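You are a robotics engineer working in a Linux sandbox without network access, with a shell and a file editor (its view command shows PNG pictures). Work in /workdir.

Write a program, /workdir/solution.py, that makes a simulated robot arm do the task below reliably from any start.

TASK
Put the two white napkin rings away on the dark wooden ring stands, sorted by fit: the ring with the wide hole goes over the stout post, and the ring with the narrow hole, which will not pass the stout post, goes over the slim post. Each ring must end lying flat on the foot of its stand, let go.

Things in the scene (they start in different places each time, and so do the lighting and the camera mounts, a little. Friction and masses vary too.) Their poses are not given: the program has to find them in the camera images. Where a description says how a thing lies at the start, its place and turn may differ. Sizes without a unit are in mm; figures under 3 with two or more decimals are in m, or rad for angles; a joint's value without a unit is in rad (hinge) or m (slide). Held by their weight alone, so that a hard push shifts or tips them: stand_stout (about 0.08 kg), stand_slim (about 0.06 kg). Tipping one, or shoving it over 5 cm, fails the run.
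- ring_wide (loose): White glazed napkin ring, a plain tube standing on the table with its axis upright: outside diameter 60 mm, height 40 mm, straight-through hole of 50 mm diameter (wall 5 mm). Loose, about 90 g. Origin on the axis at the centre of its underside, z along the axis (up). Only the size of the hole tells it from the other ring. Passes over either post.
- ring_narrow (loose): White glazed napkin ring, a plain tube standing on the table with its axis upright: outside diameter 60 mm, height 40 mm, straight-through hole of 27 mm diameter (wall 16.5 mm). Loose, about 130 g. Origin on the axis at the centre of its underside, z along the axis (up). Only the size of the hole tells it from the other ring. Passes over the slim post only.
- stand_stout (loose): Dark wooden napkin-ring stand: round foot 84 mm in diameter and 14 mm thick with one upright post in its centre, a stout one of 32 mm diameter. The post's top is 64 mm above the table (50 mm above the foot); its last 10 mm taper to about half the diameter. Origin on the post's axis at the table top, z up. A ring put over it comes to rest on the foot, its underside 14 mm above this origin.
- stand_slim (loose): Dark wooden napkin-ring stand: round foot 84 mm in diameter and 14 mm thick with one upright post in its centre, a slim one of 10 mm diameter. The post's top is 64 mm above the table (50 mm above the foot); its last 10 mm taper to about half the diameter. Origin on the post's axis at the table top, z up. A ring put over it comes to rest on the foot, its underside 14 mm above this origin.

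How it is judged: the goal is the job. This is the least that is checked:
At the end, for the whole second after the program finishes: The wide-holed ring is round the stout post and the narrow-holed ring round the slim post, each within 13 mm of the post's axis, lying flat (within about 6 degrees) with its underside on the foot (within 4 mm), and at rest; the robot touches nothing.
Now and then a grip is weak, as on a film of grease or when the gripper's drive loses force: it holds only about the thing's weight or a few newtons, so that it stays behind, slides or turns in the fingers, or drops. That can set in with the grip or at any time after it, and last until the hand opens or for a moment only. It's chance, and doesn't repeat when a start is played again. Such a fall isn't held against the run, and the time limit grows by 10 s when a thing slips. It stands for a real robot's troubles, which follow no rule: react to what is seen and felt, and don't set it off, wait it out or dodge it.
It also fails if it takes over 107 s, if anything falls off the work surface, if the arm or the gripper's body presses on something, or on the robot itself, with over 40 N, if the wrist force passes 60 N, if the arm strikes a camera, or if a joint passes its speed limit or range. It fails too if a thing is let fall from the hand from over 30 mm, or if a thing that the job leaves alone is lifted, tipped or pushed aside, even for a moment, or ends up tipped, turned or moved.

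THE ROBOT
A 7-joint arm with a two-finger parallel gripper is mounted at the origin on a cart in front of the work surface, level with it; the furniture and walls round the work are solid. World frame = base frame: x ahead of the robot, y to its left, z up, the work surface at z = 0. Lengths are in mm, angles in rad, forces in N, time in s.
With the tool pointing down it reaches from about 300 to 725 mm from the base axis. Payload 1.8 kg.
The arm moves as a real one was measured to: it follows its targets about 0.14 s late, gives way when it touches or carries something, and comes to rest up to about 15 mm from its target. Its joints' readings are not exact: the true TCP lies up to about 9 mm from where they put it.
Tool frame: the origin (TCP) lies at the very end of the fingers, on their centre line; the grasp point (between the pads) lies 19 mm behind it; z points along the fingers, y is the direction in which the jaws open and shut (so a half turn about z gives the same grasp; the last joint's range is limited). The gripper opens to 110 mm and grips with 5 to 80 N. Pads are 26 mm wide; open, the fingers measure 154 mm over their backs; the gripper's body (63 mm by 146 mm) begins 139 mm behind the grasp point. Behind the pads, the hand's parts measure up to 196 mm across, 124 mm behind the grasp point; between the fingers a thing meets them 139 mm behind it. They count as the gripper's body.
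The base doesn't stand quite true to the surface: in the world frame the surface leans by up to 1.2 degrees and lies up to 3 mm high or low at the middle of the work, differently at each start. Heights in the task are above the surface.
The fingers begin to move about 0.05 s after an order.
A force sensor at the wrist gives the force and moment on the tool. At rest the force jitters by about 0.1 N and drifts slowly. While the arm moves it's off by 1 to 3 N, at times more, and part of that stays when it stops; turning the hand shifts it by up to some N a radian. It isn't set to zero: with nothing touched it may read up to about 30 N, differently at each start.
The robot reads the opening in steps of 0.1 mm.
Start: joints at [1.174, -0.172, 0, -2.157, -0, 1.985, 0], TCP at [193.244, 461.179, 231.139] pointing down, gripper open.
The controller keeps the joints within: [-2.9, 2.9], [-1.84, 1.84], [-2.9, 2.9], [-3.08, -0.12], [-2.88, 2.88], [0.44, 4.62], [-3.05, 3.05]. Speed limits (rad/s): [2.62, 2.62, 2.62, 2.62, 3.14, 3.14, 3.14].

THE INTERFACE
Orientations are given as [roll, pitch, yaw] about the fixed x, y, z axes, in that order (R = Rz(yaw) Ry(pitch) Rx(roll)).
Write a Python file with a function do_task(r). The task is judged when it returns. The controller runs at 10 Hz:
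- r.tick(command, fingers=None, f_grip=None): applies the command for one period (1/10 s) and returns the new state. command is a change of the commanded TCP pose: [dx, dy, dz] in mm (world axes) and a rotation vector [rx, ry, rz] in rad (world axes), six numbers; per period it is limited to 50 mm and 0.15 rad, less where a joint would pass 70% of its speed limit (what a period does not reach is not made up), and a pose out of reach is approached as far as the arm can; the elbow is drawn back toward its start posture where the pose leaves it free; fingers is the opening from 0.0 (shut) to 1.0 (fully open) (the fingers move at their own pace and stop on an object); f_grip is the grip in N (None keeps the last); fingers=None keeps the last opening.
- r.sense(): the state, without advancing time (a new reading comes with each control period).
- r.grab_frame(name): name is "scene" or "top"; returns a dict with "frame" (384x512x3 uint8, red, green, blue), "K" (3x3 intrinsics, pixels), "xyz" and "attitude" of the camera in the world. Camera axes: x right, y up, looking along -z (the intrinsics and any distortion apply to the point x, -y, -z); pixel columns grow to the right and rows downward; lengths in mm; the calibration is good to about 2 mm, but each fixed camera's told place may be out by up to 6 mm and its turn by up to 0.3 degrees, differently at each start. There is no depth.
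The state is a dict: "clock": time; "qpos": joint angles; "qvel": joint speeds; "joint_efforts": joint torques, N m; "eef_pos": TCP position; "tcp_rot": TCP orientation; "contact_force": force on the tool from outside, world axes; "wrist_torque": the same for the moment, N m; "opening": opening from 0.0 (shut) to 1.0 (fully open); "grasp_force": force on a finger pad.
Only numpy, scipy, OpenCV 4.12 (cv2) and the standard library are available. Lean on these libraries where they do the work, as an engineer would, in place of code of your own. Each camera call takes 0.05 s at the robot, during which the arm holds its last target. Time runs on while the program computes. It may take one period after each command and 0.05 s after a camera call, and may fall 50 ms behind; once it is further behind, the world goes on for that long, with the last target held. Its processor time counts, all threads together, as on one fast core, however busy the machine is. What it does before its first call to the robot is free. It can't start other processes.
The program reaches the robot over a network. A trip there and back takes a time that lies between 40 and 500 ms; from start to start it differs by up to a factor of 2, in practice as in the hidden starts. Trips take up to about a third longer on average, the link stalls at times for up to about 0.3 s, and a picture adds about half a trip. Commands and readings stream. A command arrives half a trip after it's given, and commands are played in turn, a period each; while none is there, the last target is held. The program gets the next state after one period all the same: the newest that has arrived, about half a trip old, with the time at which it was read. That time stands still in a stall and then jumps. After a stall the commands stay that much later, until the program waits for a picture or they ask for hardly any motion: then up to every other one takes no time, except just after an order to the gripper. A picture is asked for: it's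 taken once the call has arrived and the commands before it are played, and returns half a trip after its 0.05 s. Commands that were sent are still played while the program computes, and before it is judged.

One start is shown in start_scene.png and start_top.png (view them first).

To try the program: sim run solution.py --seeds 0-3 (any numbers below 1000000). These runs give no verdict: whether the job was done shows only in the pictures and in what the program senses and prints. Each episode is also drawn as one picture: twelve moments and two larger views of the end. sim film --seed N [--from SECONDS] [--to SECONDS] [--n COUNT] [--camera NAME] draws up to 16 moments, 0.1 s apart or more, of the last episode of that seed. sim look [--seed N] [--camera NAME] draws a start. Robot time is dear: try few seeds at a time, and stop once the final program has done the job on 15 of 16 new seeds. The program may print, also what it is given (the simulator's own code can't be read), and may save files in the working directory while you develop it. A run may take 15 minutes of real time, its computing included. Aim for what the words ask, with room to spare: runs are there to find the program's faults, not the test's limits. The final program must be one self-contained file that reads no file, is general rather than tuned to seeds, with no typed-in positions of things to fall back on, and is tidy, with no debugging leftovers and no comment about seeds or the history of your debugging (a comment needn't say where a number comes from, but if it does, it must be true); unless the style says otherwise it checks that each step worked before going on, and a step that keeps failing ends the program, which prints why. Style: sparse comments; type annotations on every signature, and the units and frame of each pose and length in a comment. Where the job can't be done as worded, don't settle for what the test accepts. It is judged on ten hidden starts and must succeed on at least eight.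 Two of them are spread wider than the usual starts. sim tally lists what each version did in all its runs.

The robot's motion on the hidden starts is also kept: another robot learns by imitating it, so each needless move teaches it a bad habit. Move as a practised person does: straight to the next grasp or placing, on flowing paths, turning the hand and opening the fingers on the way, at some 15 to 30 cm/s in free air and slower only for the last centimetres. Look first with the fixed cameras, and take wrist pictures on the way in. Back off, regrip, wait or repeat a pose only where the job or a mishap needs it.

View /workdir/start_scene.png

View /workdir/start_top.png

```bash
cd /workdir; ls -la; sim --help; sim run --help; sim look --help; sim film --help; nproc; python3 -V
```

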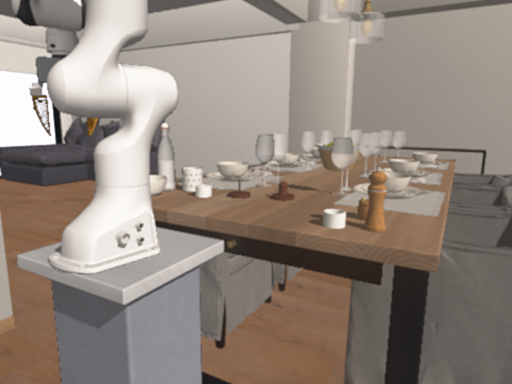

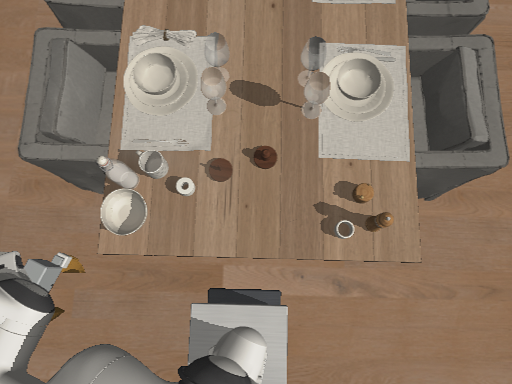

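```text
total 472
drwxr-xr-x  3 agent agent   4096 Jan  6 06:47 .
drwxr-xr-x 23 root  root    4096 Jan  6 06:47 ..
drwxr-xr-x  2 agent agent   4096 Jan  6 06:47 pics
-rw-r--r--  1 agent agent 222556 Jan  1  1970 start_scene.png
-rw-r--r--  1 agent agent 244726 Jan  1  1970 start_top.png
usage: sim [-h] {run,look,film,tally} ...

positional arguments:
  {run,look,film,tally}

options:
  -h, --help            show this help message and exit
usage: sim run [-h] [--seeds SEEDS] [--film] program

positional arguments:
  program

options:
  -h, --help     show this help message and exit
  --seeds SEEDS
  --film
usage: sim look [-h] [--seed SEED] [--camera CAMERA]

options:
  -h, --help       show this help message and exit
  --seed SEED
  --camera CAMERA
usage: sim film [-h] [--seed SEED] [--from START] [--to STOP] [--n N]
                [--camera CAMERA]

options:
  -h, --help       show this help message and exit
  --seed SEED
  --from START
  --to STOP
  --n N
  --camera CAMERA
4
Python 3.13.15
```

```bash
cd /workdir; for s in 0 1 2 3; do sim look --seed $s; done; sim look --seed 0 --camera top; ls pics; sim tally
```

```text
picture: /workdir/pics/look_1.png
picture: /workdir/pics/look_2.png
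picture: /workdir/pics/look_3.png
picture: /workdir/pics/look_4.png
picture: /workdir/pics/look_5.png
look_1.png
look_2.png
look_3.png
look_4.png
look_5.png
no runs yet
```

View /workdir/pics/look_1.png

View /workdir/pics/look_5.png

```bash
cd /workdir; python3 -c "
import cv2,glob
for f in sorted(glob.glob('pics/*')): print(f,cv2.imread(f).shape)"; python3 -c "import matplotlib" ; pip list 2>/dev/null
```

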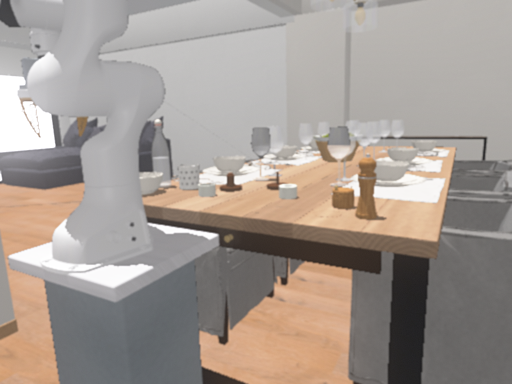

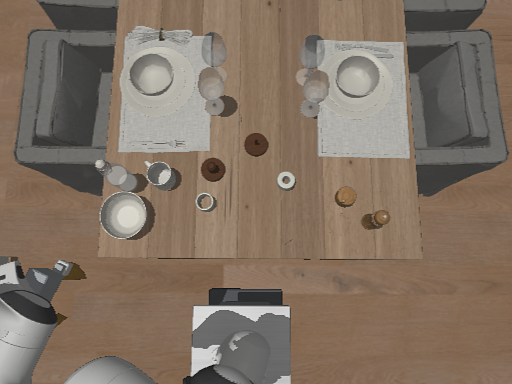

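```text
pics/look_1.png (384, 512, 3)
pics/look_2.png (384, 512, 3)
pics/look_3.png (384, 512, 3)
pics/look_4.png (384, 512, 3)
pics/look_5.png (384, 512, 3)
Traceback (most recent call last):
  File "<string>", line 1, in <module>
    import matplotlib
ModuleNotFoundError: No module named 'matplotlib'
```

```bash
cd /workdir; mkdir -p dev data; cat > dev/cap.py <<'E'
import pickle, time, numpy as np, os
def do_task(r):
    s=r.sense()
    d={'s':s}
    for n in ('top','scene'):
        d[n]=[r.grab_frame(n) for _ in range(2)]
        print(n,{k:v for k,v in d[n][0].items() if k!='frame'}, r.sense()['clock'])
    print(s)
    i=len([f for f in os.listdir('data') if f.startswith('cap')])
    pickle.dump(d,open('data/cap%d_%d.pkl'%(i,abs(hash(d['top'][0]['frame'].tobytes()))%10000),'wb'))
E
time sim run dev/cap.py --seeds 0-1; ls data
```

```text
seed 0: ran (2.98 s)
  peaks (forces smoothed over 0.04 s; joint_speed as a share of its limit): {'wrist_N': 0.03, 'joint_speed': 0.0}
  printed:
    top {'K': array([[387.71904621,   0.        , 254.16097526],
           [  0.        , 387.71904621, 190.4253518 ],
           [  0.        ,   0.        ,   1.        ]]), 'xyz': array([ 280.78543456,  -52.71579625, 1329.60225651]), 'attitude': array([ 0.1926513 ,  0.00867138, -1.56822232])} 0.7
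    scene {'K': array([[364.50240935,   0.        , 258.04729147],
           [  0.        , 364.50240935, 188.88642844],
           [  0.        ,   0.        ,   1.        ]]), 'xyz': array([-517.64743726, -644.25901063,  264.51400607]), 'attitude': array([ 1.37960041,  0.0418917 , -1.07191182])} 1.5417
    {'clock': 0.0, 'qpos': array([ 1.17399558e+00, -1.70884605e-01, -1.02976150e-03, -2.15616725e+00,
           -2.85362038e-07,  1.98517681e+00,  8.37550988e-06]), 'qvel': array([-0.0039145 , -0.00068633, -0.0027428 ,  0.00022941,  0.00182731,
            0.00581737,  0.00063071]), 'joint_efforts': array([-1.17679650e-02, -2.74246741e+01, -1.14084227e-01,  2.50190689e+01,
            7.17271794e-01,  2.59805027e+00, -3.64297552e-02]), 'eef_pos': array([193.77652271, 461.17636059, 230.98725554]), 'tcp_rot': array([-3.14141780e+00,  1.05922078e-04,  1.17297258e+00]), 'contact_force': array([ 2.40748389,  4.57538373, -7.66046312]), 'wrist_torque': array([ 0.11134387, -0.14208318, -0.05123119]), 'grasp_force': 0.0, 'opening': 1.0004343891402716}
seed 1: ran (3.33 s)
  peaks (forces smoothed over 0.04 s; joint_speed as a share of its limit): {'wrist_N': 0.04, 'joint_speed': 0.0}
  printed:
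    top {'K': array([[387.71904621,   0.        , 254.16097526],
           [  0.        , 387.71904621, 190.4253518 ],
           [  0.        ,   0.        ,   1.        ]]), 'xyz': array([ 302.0284174 ,  -47.15643007, 1325.9231822 ]), 'attitude': array([ 0.15201313, -0.00497816, -1.5897766 ])} 0.8167
    scene {'K': array([[364.50240935,   0.        , 258.04729147],
           [  0.        , 364.50240935, 188.88642844],
           [  0.        ,   0.        ,   1.        ]]), 'xyz': array([-496.94163601, -622.5913467 ,  288.07404453]), 'attitude': array([ 1.35681015,  0.01156462, -1.06569525])} 1.8917
    {'clock': 0.0, 'qpos': array([ 1.17400110e+00, -1.70877028e-01, -1.03215853e-03, -2.15617059e+00,
            1.27257385e-06,  1.98519781e+00, -2.33680062e-06]), 'qvel': array([-3.26691917e-03, -1.42481312e-05,  4.10004916e-03,  3.46106436e-03,
            2.15680405e-03,  2.97027501e-03,  1.32518387e-03]), 'joint_efforts': array([ -0.29767299, -26.90185724,  -0.44839426,  25.13777208,
             0.70951214,   2.65354662,  -0.03706432]), 'eef_pos': array([193.77660262, 461.18187085, 230.98373123]), 'tcp_rot': array([-3.14141597e+00,  9.58449749e-05,  1.17298582e+00]), 'contact_force': array([ 0.66703927, -4.39877974, -1.9763505 ]), 'wrist_torque': array([-0.0461921 ,  0.01163818, -0.05344517]), 'grasp_force': 0.0, 'opening': 1.0004343891402716}
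2 run
cap0_6033.pkl
cap1_2707.pkl

real	0m4.763s
user	0m0.033s
sys	0m0.005s
```

```bash
cd /workdir; mkdir -p looks; for s in $(seq 0 39); do for c in top scene; do f=$(sim look --seed $s --camera $c | awk '{print $2}'); mv $f looks/${c}_$s.png; done; done
cat > dev/mont.py <<'E'
import cv2,numpy as np
for k in range(2):
    ims=[cv2.imread(f'looks/top_{s}.png')[40:280,80:440] for s in range(k*20,k*20+20)]
    cv2.imwrite(f'pics/mt{k}.png',np.vstack([np.hstack(ims[i*4:i*4+4]) for i in range(5)]))
ims=[cv2.imread(f'looks/scene_{s}.png')[100:270,110:470] for s in range(20)]
cv2.imwrite(f'pics/ms.png',np.vstack([np.hstack(ims[i*4:i*4+4]) for i in range(5)]))
E
python3 dev/mont.py
```

View /workdir/pics/mt0.png

View /workdir/pics/mt1.png

View /workdir/pics/ms.png

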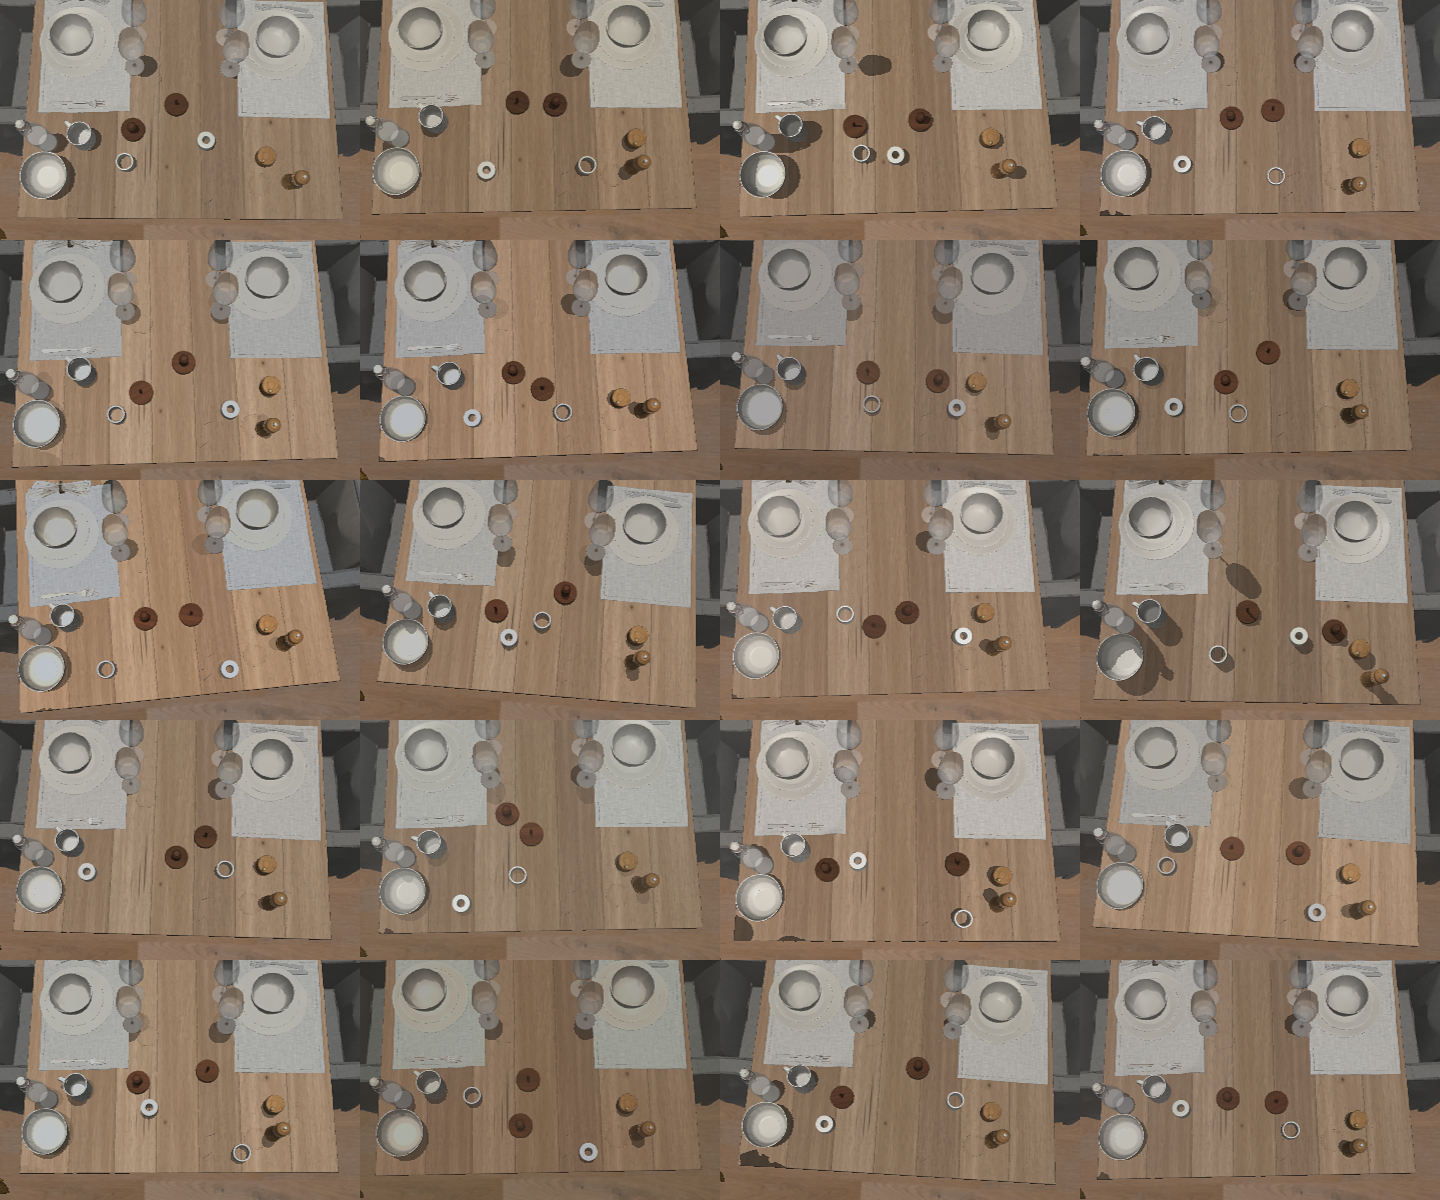

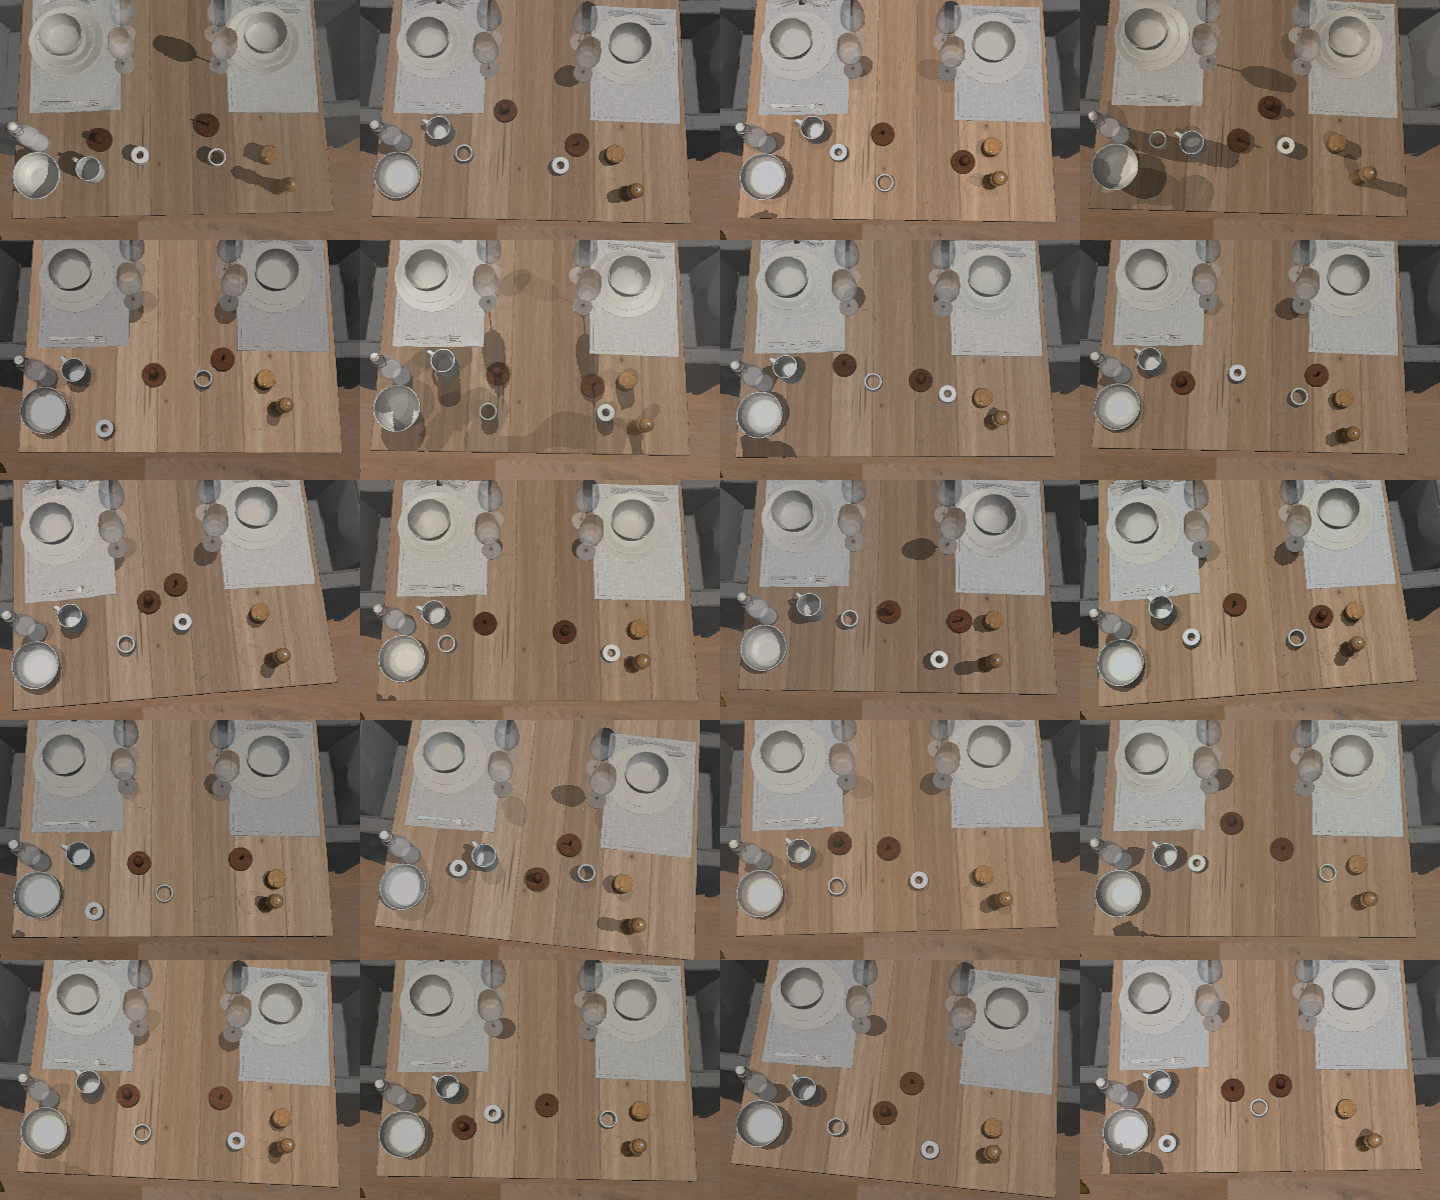

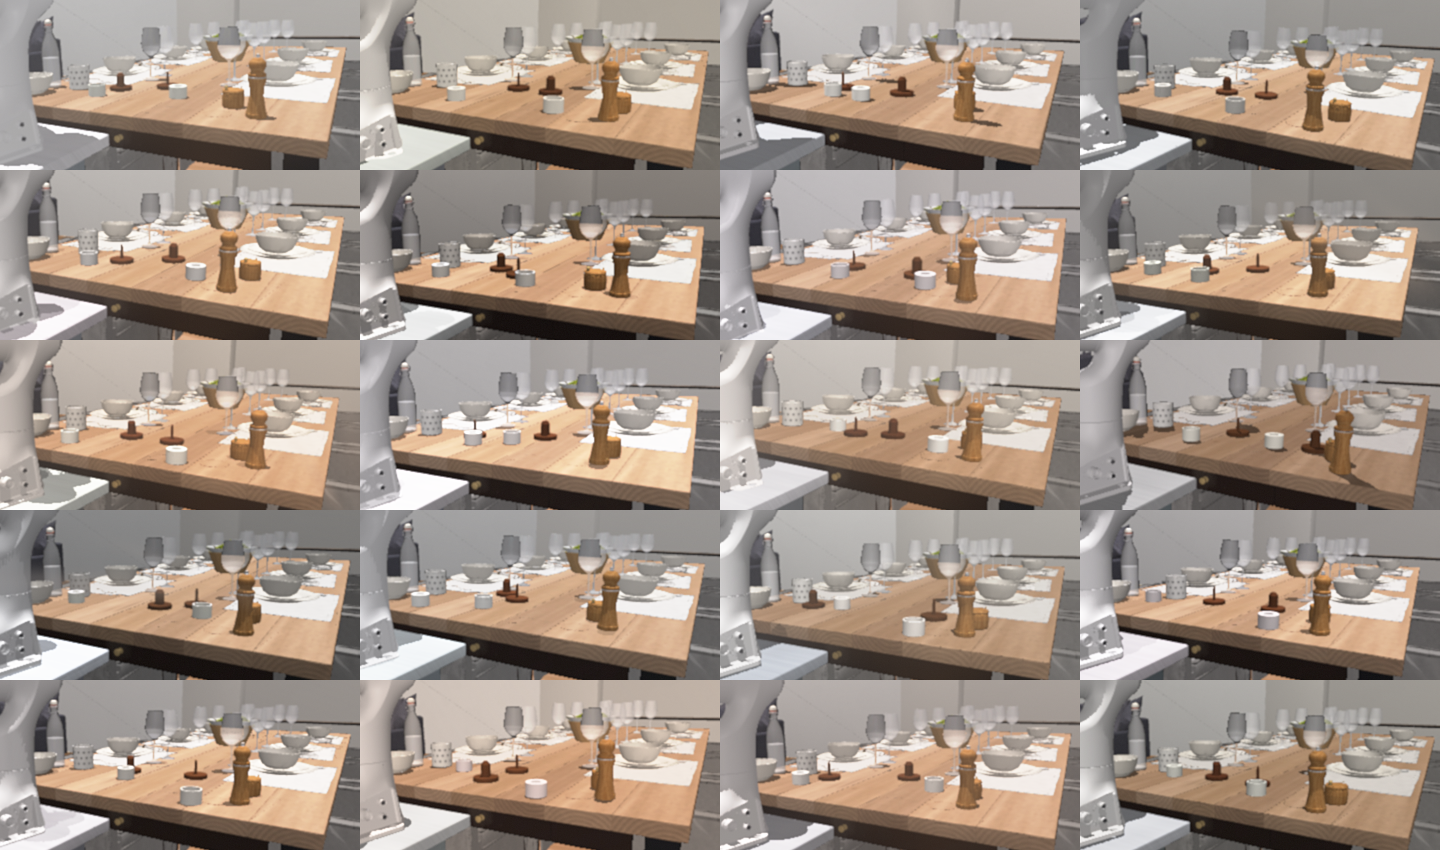

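```bash
cd /workdir; rm data/*; cat > dev/cap.py <<'E'
import pickle, numpy as np, os
def do_task(r):
    d={'s':r.sense()}
    for n in ('top','scene'):
        d[n]=r.grab_frame(n)
    pickle.dump(d,open('data/new.pkl','wb'))
E
for s in 0 1 2 5 6 9 11 13 14 18 19 20 21 23 25 27 30 33 37 39; do sim run dev/cap.py --seeds $s | head -1; mv data/new.pkl data/cap_$s.pkl; done
cat > dev/z.py <<'E'
import cv2,numpy as np,pickle
o=[]
for s in (0,11,23,25):
    d=pickle.load(open(f'data/cap_{s}.pkl','rb'))
    print(d['top']['xyz'],d['top']['attitude'],d['scene']['xyz'],d['scene']['attitude'])
    o.append(cv2.resize(d['top']['frame'][130:240,90:410,::-1],None,fx=4,fy=4,interpolation=cv2.INTER_NEAREST))
cv2.imwrite('pics/z.png',np.vstack(o))
E
python3 dev/z.py
```

View /workdir/pics/z.png

```text
seed 0: ran (2.14 s)
seed 1: ran (2.32 s)
seed 2: ran (2.47 s)
seed 5: ran (2.28 s)
seed 6: ran (2.26 s)
seed 9: ran (2.47 s)
seed 11: ran (2.02 s)
seed 13: ran (2.31 s)
seed 14: ran (2.03 s)
seed 18: ran (2.52 s)
seed 19: ran (2.19 s)
seed 20: ran (2.15 s)
seed 21: ran (2.03 s)
seed 23: ran (2.03 s)
seed 25: ran (2.52 s)
seed 27: ran (2.3 s)
seed 30: ran (2.37 s)
seed 33: ran (2.49 s)
seed 37: ran (2.18 s)
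seed 39: ran (2.03 s)
[ 280.78543456  -52.71579625 1329.60225651] [ 0.1926513   0.00867138 -1.56822232] [-517.64743726 -644.25901063  264.51400607] [ 1.37960041  0.0418917  -1.07191182]
[ 247.37442549  -43.05174575 1315.32145303] [ 0.21766174 -0.00926095 -1.55429999] [-532.63899027 -615.68037023  281.7058639 ] [ 1.36393251 -0.02996997 -1.05933472]
[ 254.13131685  -35.42442622 1350.31963009] [ 0.19433601 -0.03518823 -1.55029143] [-523.56970609 -643.38888438  275.44031007] [ 1.36798094 -0.02435391 -1.0477185 ]
[ 282.68632755  -31.05796837 1347.15706279] [ 0.16973909 -0.03129716 -1.55070689] [-521.64525774 -640.90653299  282.92154294] [ 1.38114550e+00  1.13438703e-04 -1.05652240e+00]
```

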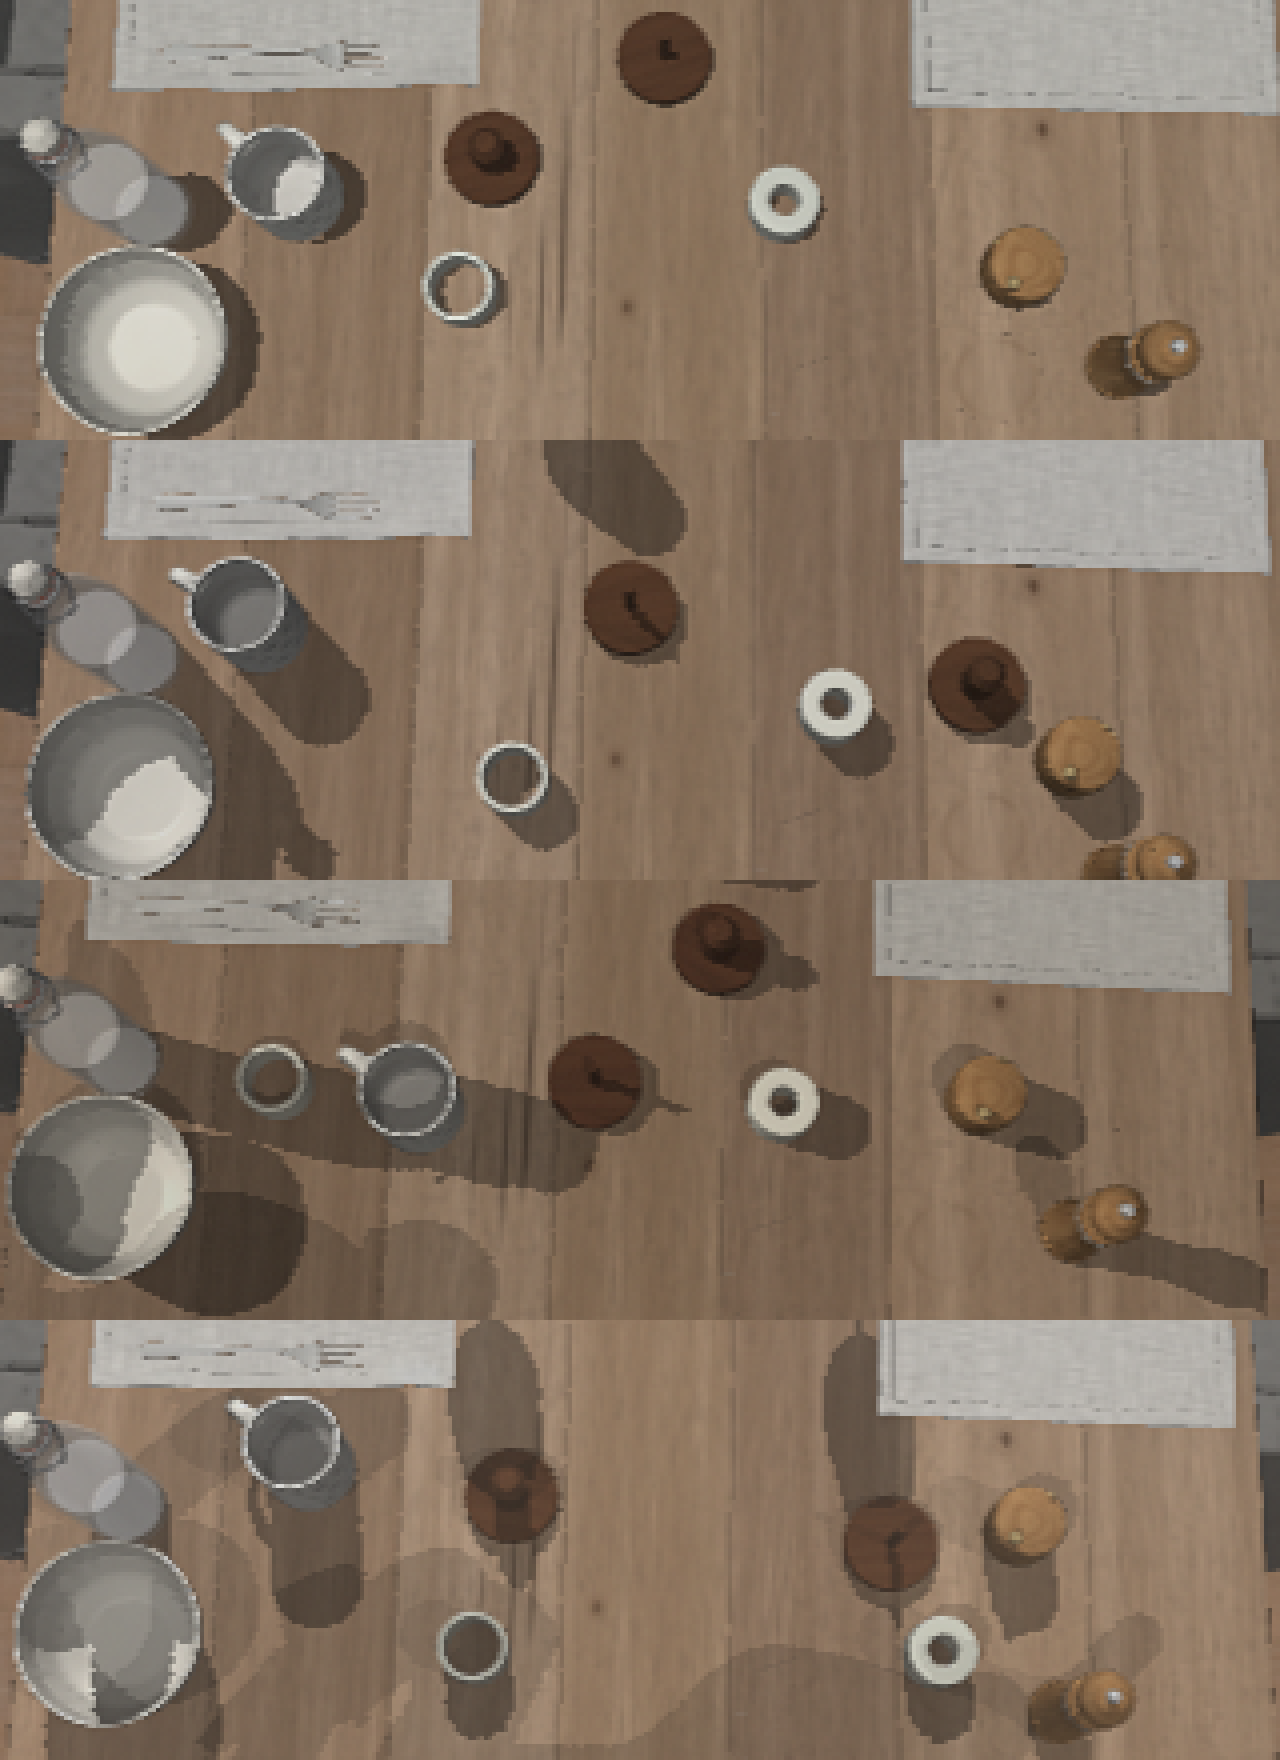

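```bash
cd /workdir; cat > dev/g.py <<'E'
import cv2,numpy as np,pickle,glob
from scipy.spatial.transform import Rotation as Rot
SEEDS=[0,1,2,5,6,9,11,13,14,18,19,20,21,23,25,27,30,33,37,39]
def load(s): return pickle.load(open(f'data/cap_{s}.pkl','rb'))
def proj(f,P):
    R=Rot.from_euler('xyz',f['attitude']).as_matrix()
    c=(np.asarray(P,float)-f['xyz'])@R*[1,-1,-1]
    u=c@f['K'].T
    return u[...,:2]/u[...,2:]
def ray(f,uv):
    R=Rot.from_euler('xyz',f['attitude']).as_matrix()
    return R@(np.linalg.solve(f['K'],[*uv,1])*[1,-1,-1])
def rect(f,z,res=2.,img=None):
    X,Y=np.meshgrid(np.arange(950,280,-res),np.arange(560,-620,-res),indexing='ij')
    m=proj(f,np.dstack([X,Y,0*X+z])).astype(np.float32)
    return cv2.remap(f['frame'] if img is None else img,m,None,cv2.INTER_LINEAR)
E
cat > dev/z.py <<'E'
from g import *
o=[]
for s in (0,6,23,25,19):
    f=load(s)['top']; im=rect(f,0); l=np.log(im+1.)
    rg=l[...,0]-l[...,1]; gb=l[...,1]-l[...,2]
    g=lambda a:np.dstack([np.clip(a,0,255).astype(np.uint8)]*3)
    o.append(np.hstack([im[...,::-1],g(rg*400),g(gb*300+30)]))
cv2.imwrite('pics/z.png',np.vstack(o))
E
python3 dev/z.py
```

View /workdir/pics/z.png

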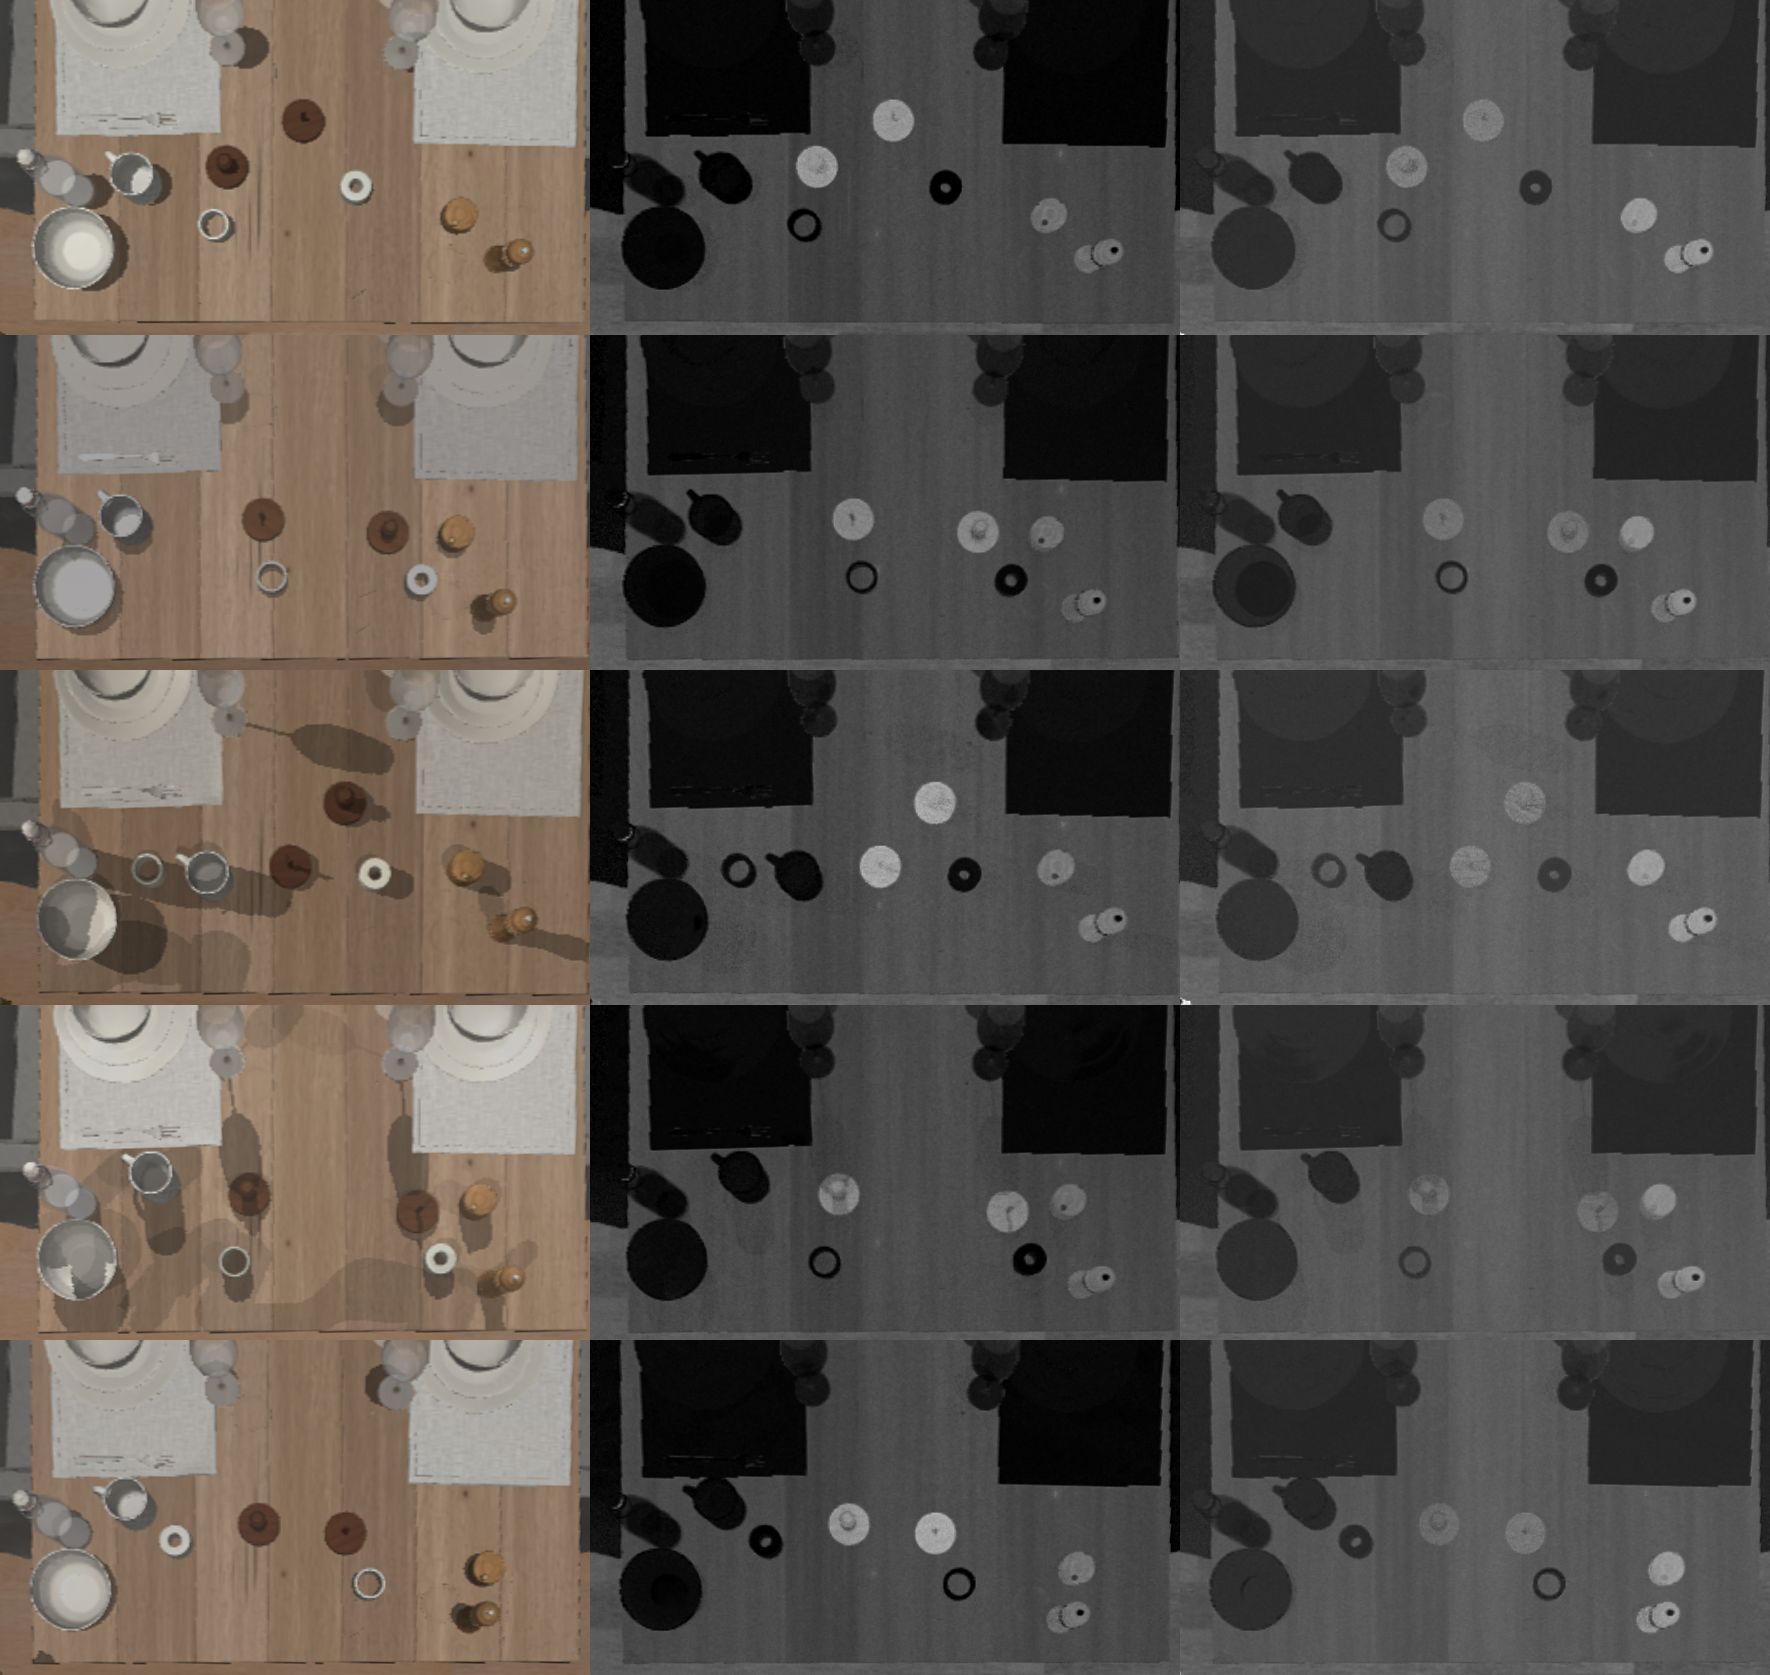

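```bash
cd /workdir; cat > dev/fk.py <<'E'
from g import *
def fk(q):
    a=[0,0,0,82.5,-82.5,0,88]; d=[333,0,316,0,384,0,0]; al=np.array([0,-1,1,1,-1,1,1])*np.pi/2
    T=np.eye(4);o=[]
    for i in range(7):
        c,s,ca,sa=np.cos(q[i]),np.sin(q[i]),np.cos(al[i]),np.sin(al[i])
        T=T@np.array([[c,-s,0,a[i]],[s*ca,c*ca,-sa,-sa*d[i]],[s*sa,c*sa,ca,ca*d[i]],[0,0,0,1]]);o.append(T)
    return o
if __name__=='__main__':
    d=load(0);s=d['s'];T=fk(s['qpos'])[-1]
    print(T[:3,:3].T@(s['eef_pos']-T[:3,3]), Rot.from_matrix(T[:3,:3]).as_euler('xyz'))
    f=d['top']
    for n,uv,z in [('narrow',(286.2,180.3),40),('slim',(256,144.3),14),('stout',(213,169),14),('wide',(204.6,201.3),40)]:
        r=ray(f,uv);print(n,f['xyz']+r*(z-f['xyz'][2])/r[2])
    im=cv2.resize(d['scene']['frame'][100:240,130:420,::-1],None,fx=5,fy=5,interpolation=cv2.INTER_CUBIC)
    for z in range(0,301,50):
      for P in [(425,-432),(570,420),(860,108),(850,-240),(590,280),(520,-355)]:
        u=(proj(d['scene'],[*P,z])-[130,100]+.5)*5
        cv2.circle(im,tuple(int(v) for v in u),3,(0,255,0),-1)
    cv2.imwrite('pics/z.png',im)
E
python3 dev/fk.py
```

View /workdir/pics/z.png

```text
[ 1.80976036e-14 -7.64828837e-13  3.48300000e+02] [-3.14141780e+00  1.05922078e-04  1.17297258e+00]
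narrow [ 567.53919649 -149.85366158   40.        ]
slim [703.73193635 -46.72776286  14.        ]
stout [613.63711016 103.5471646   14.        ]
wide [494.79540137 126.25821098  40.        ]
```

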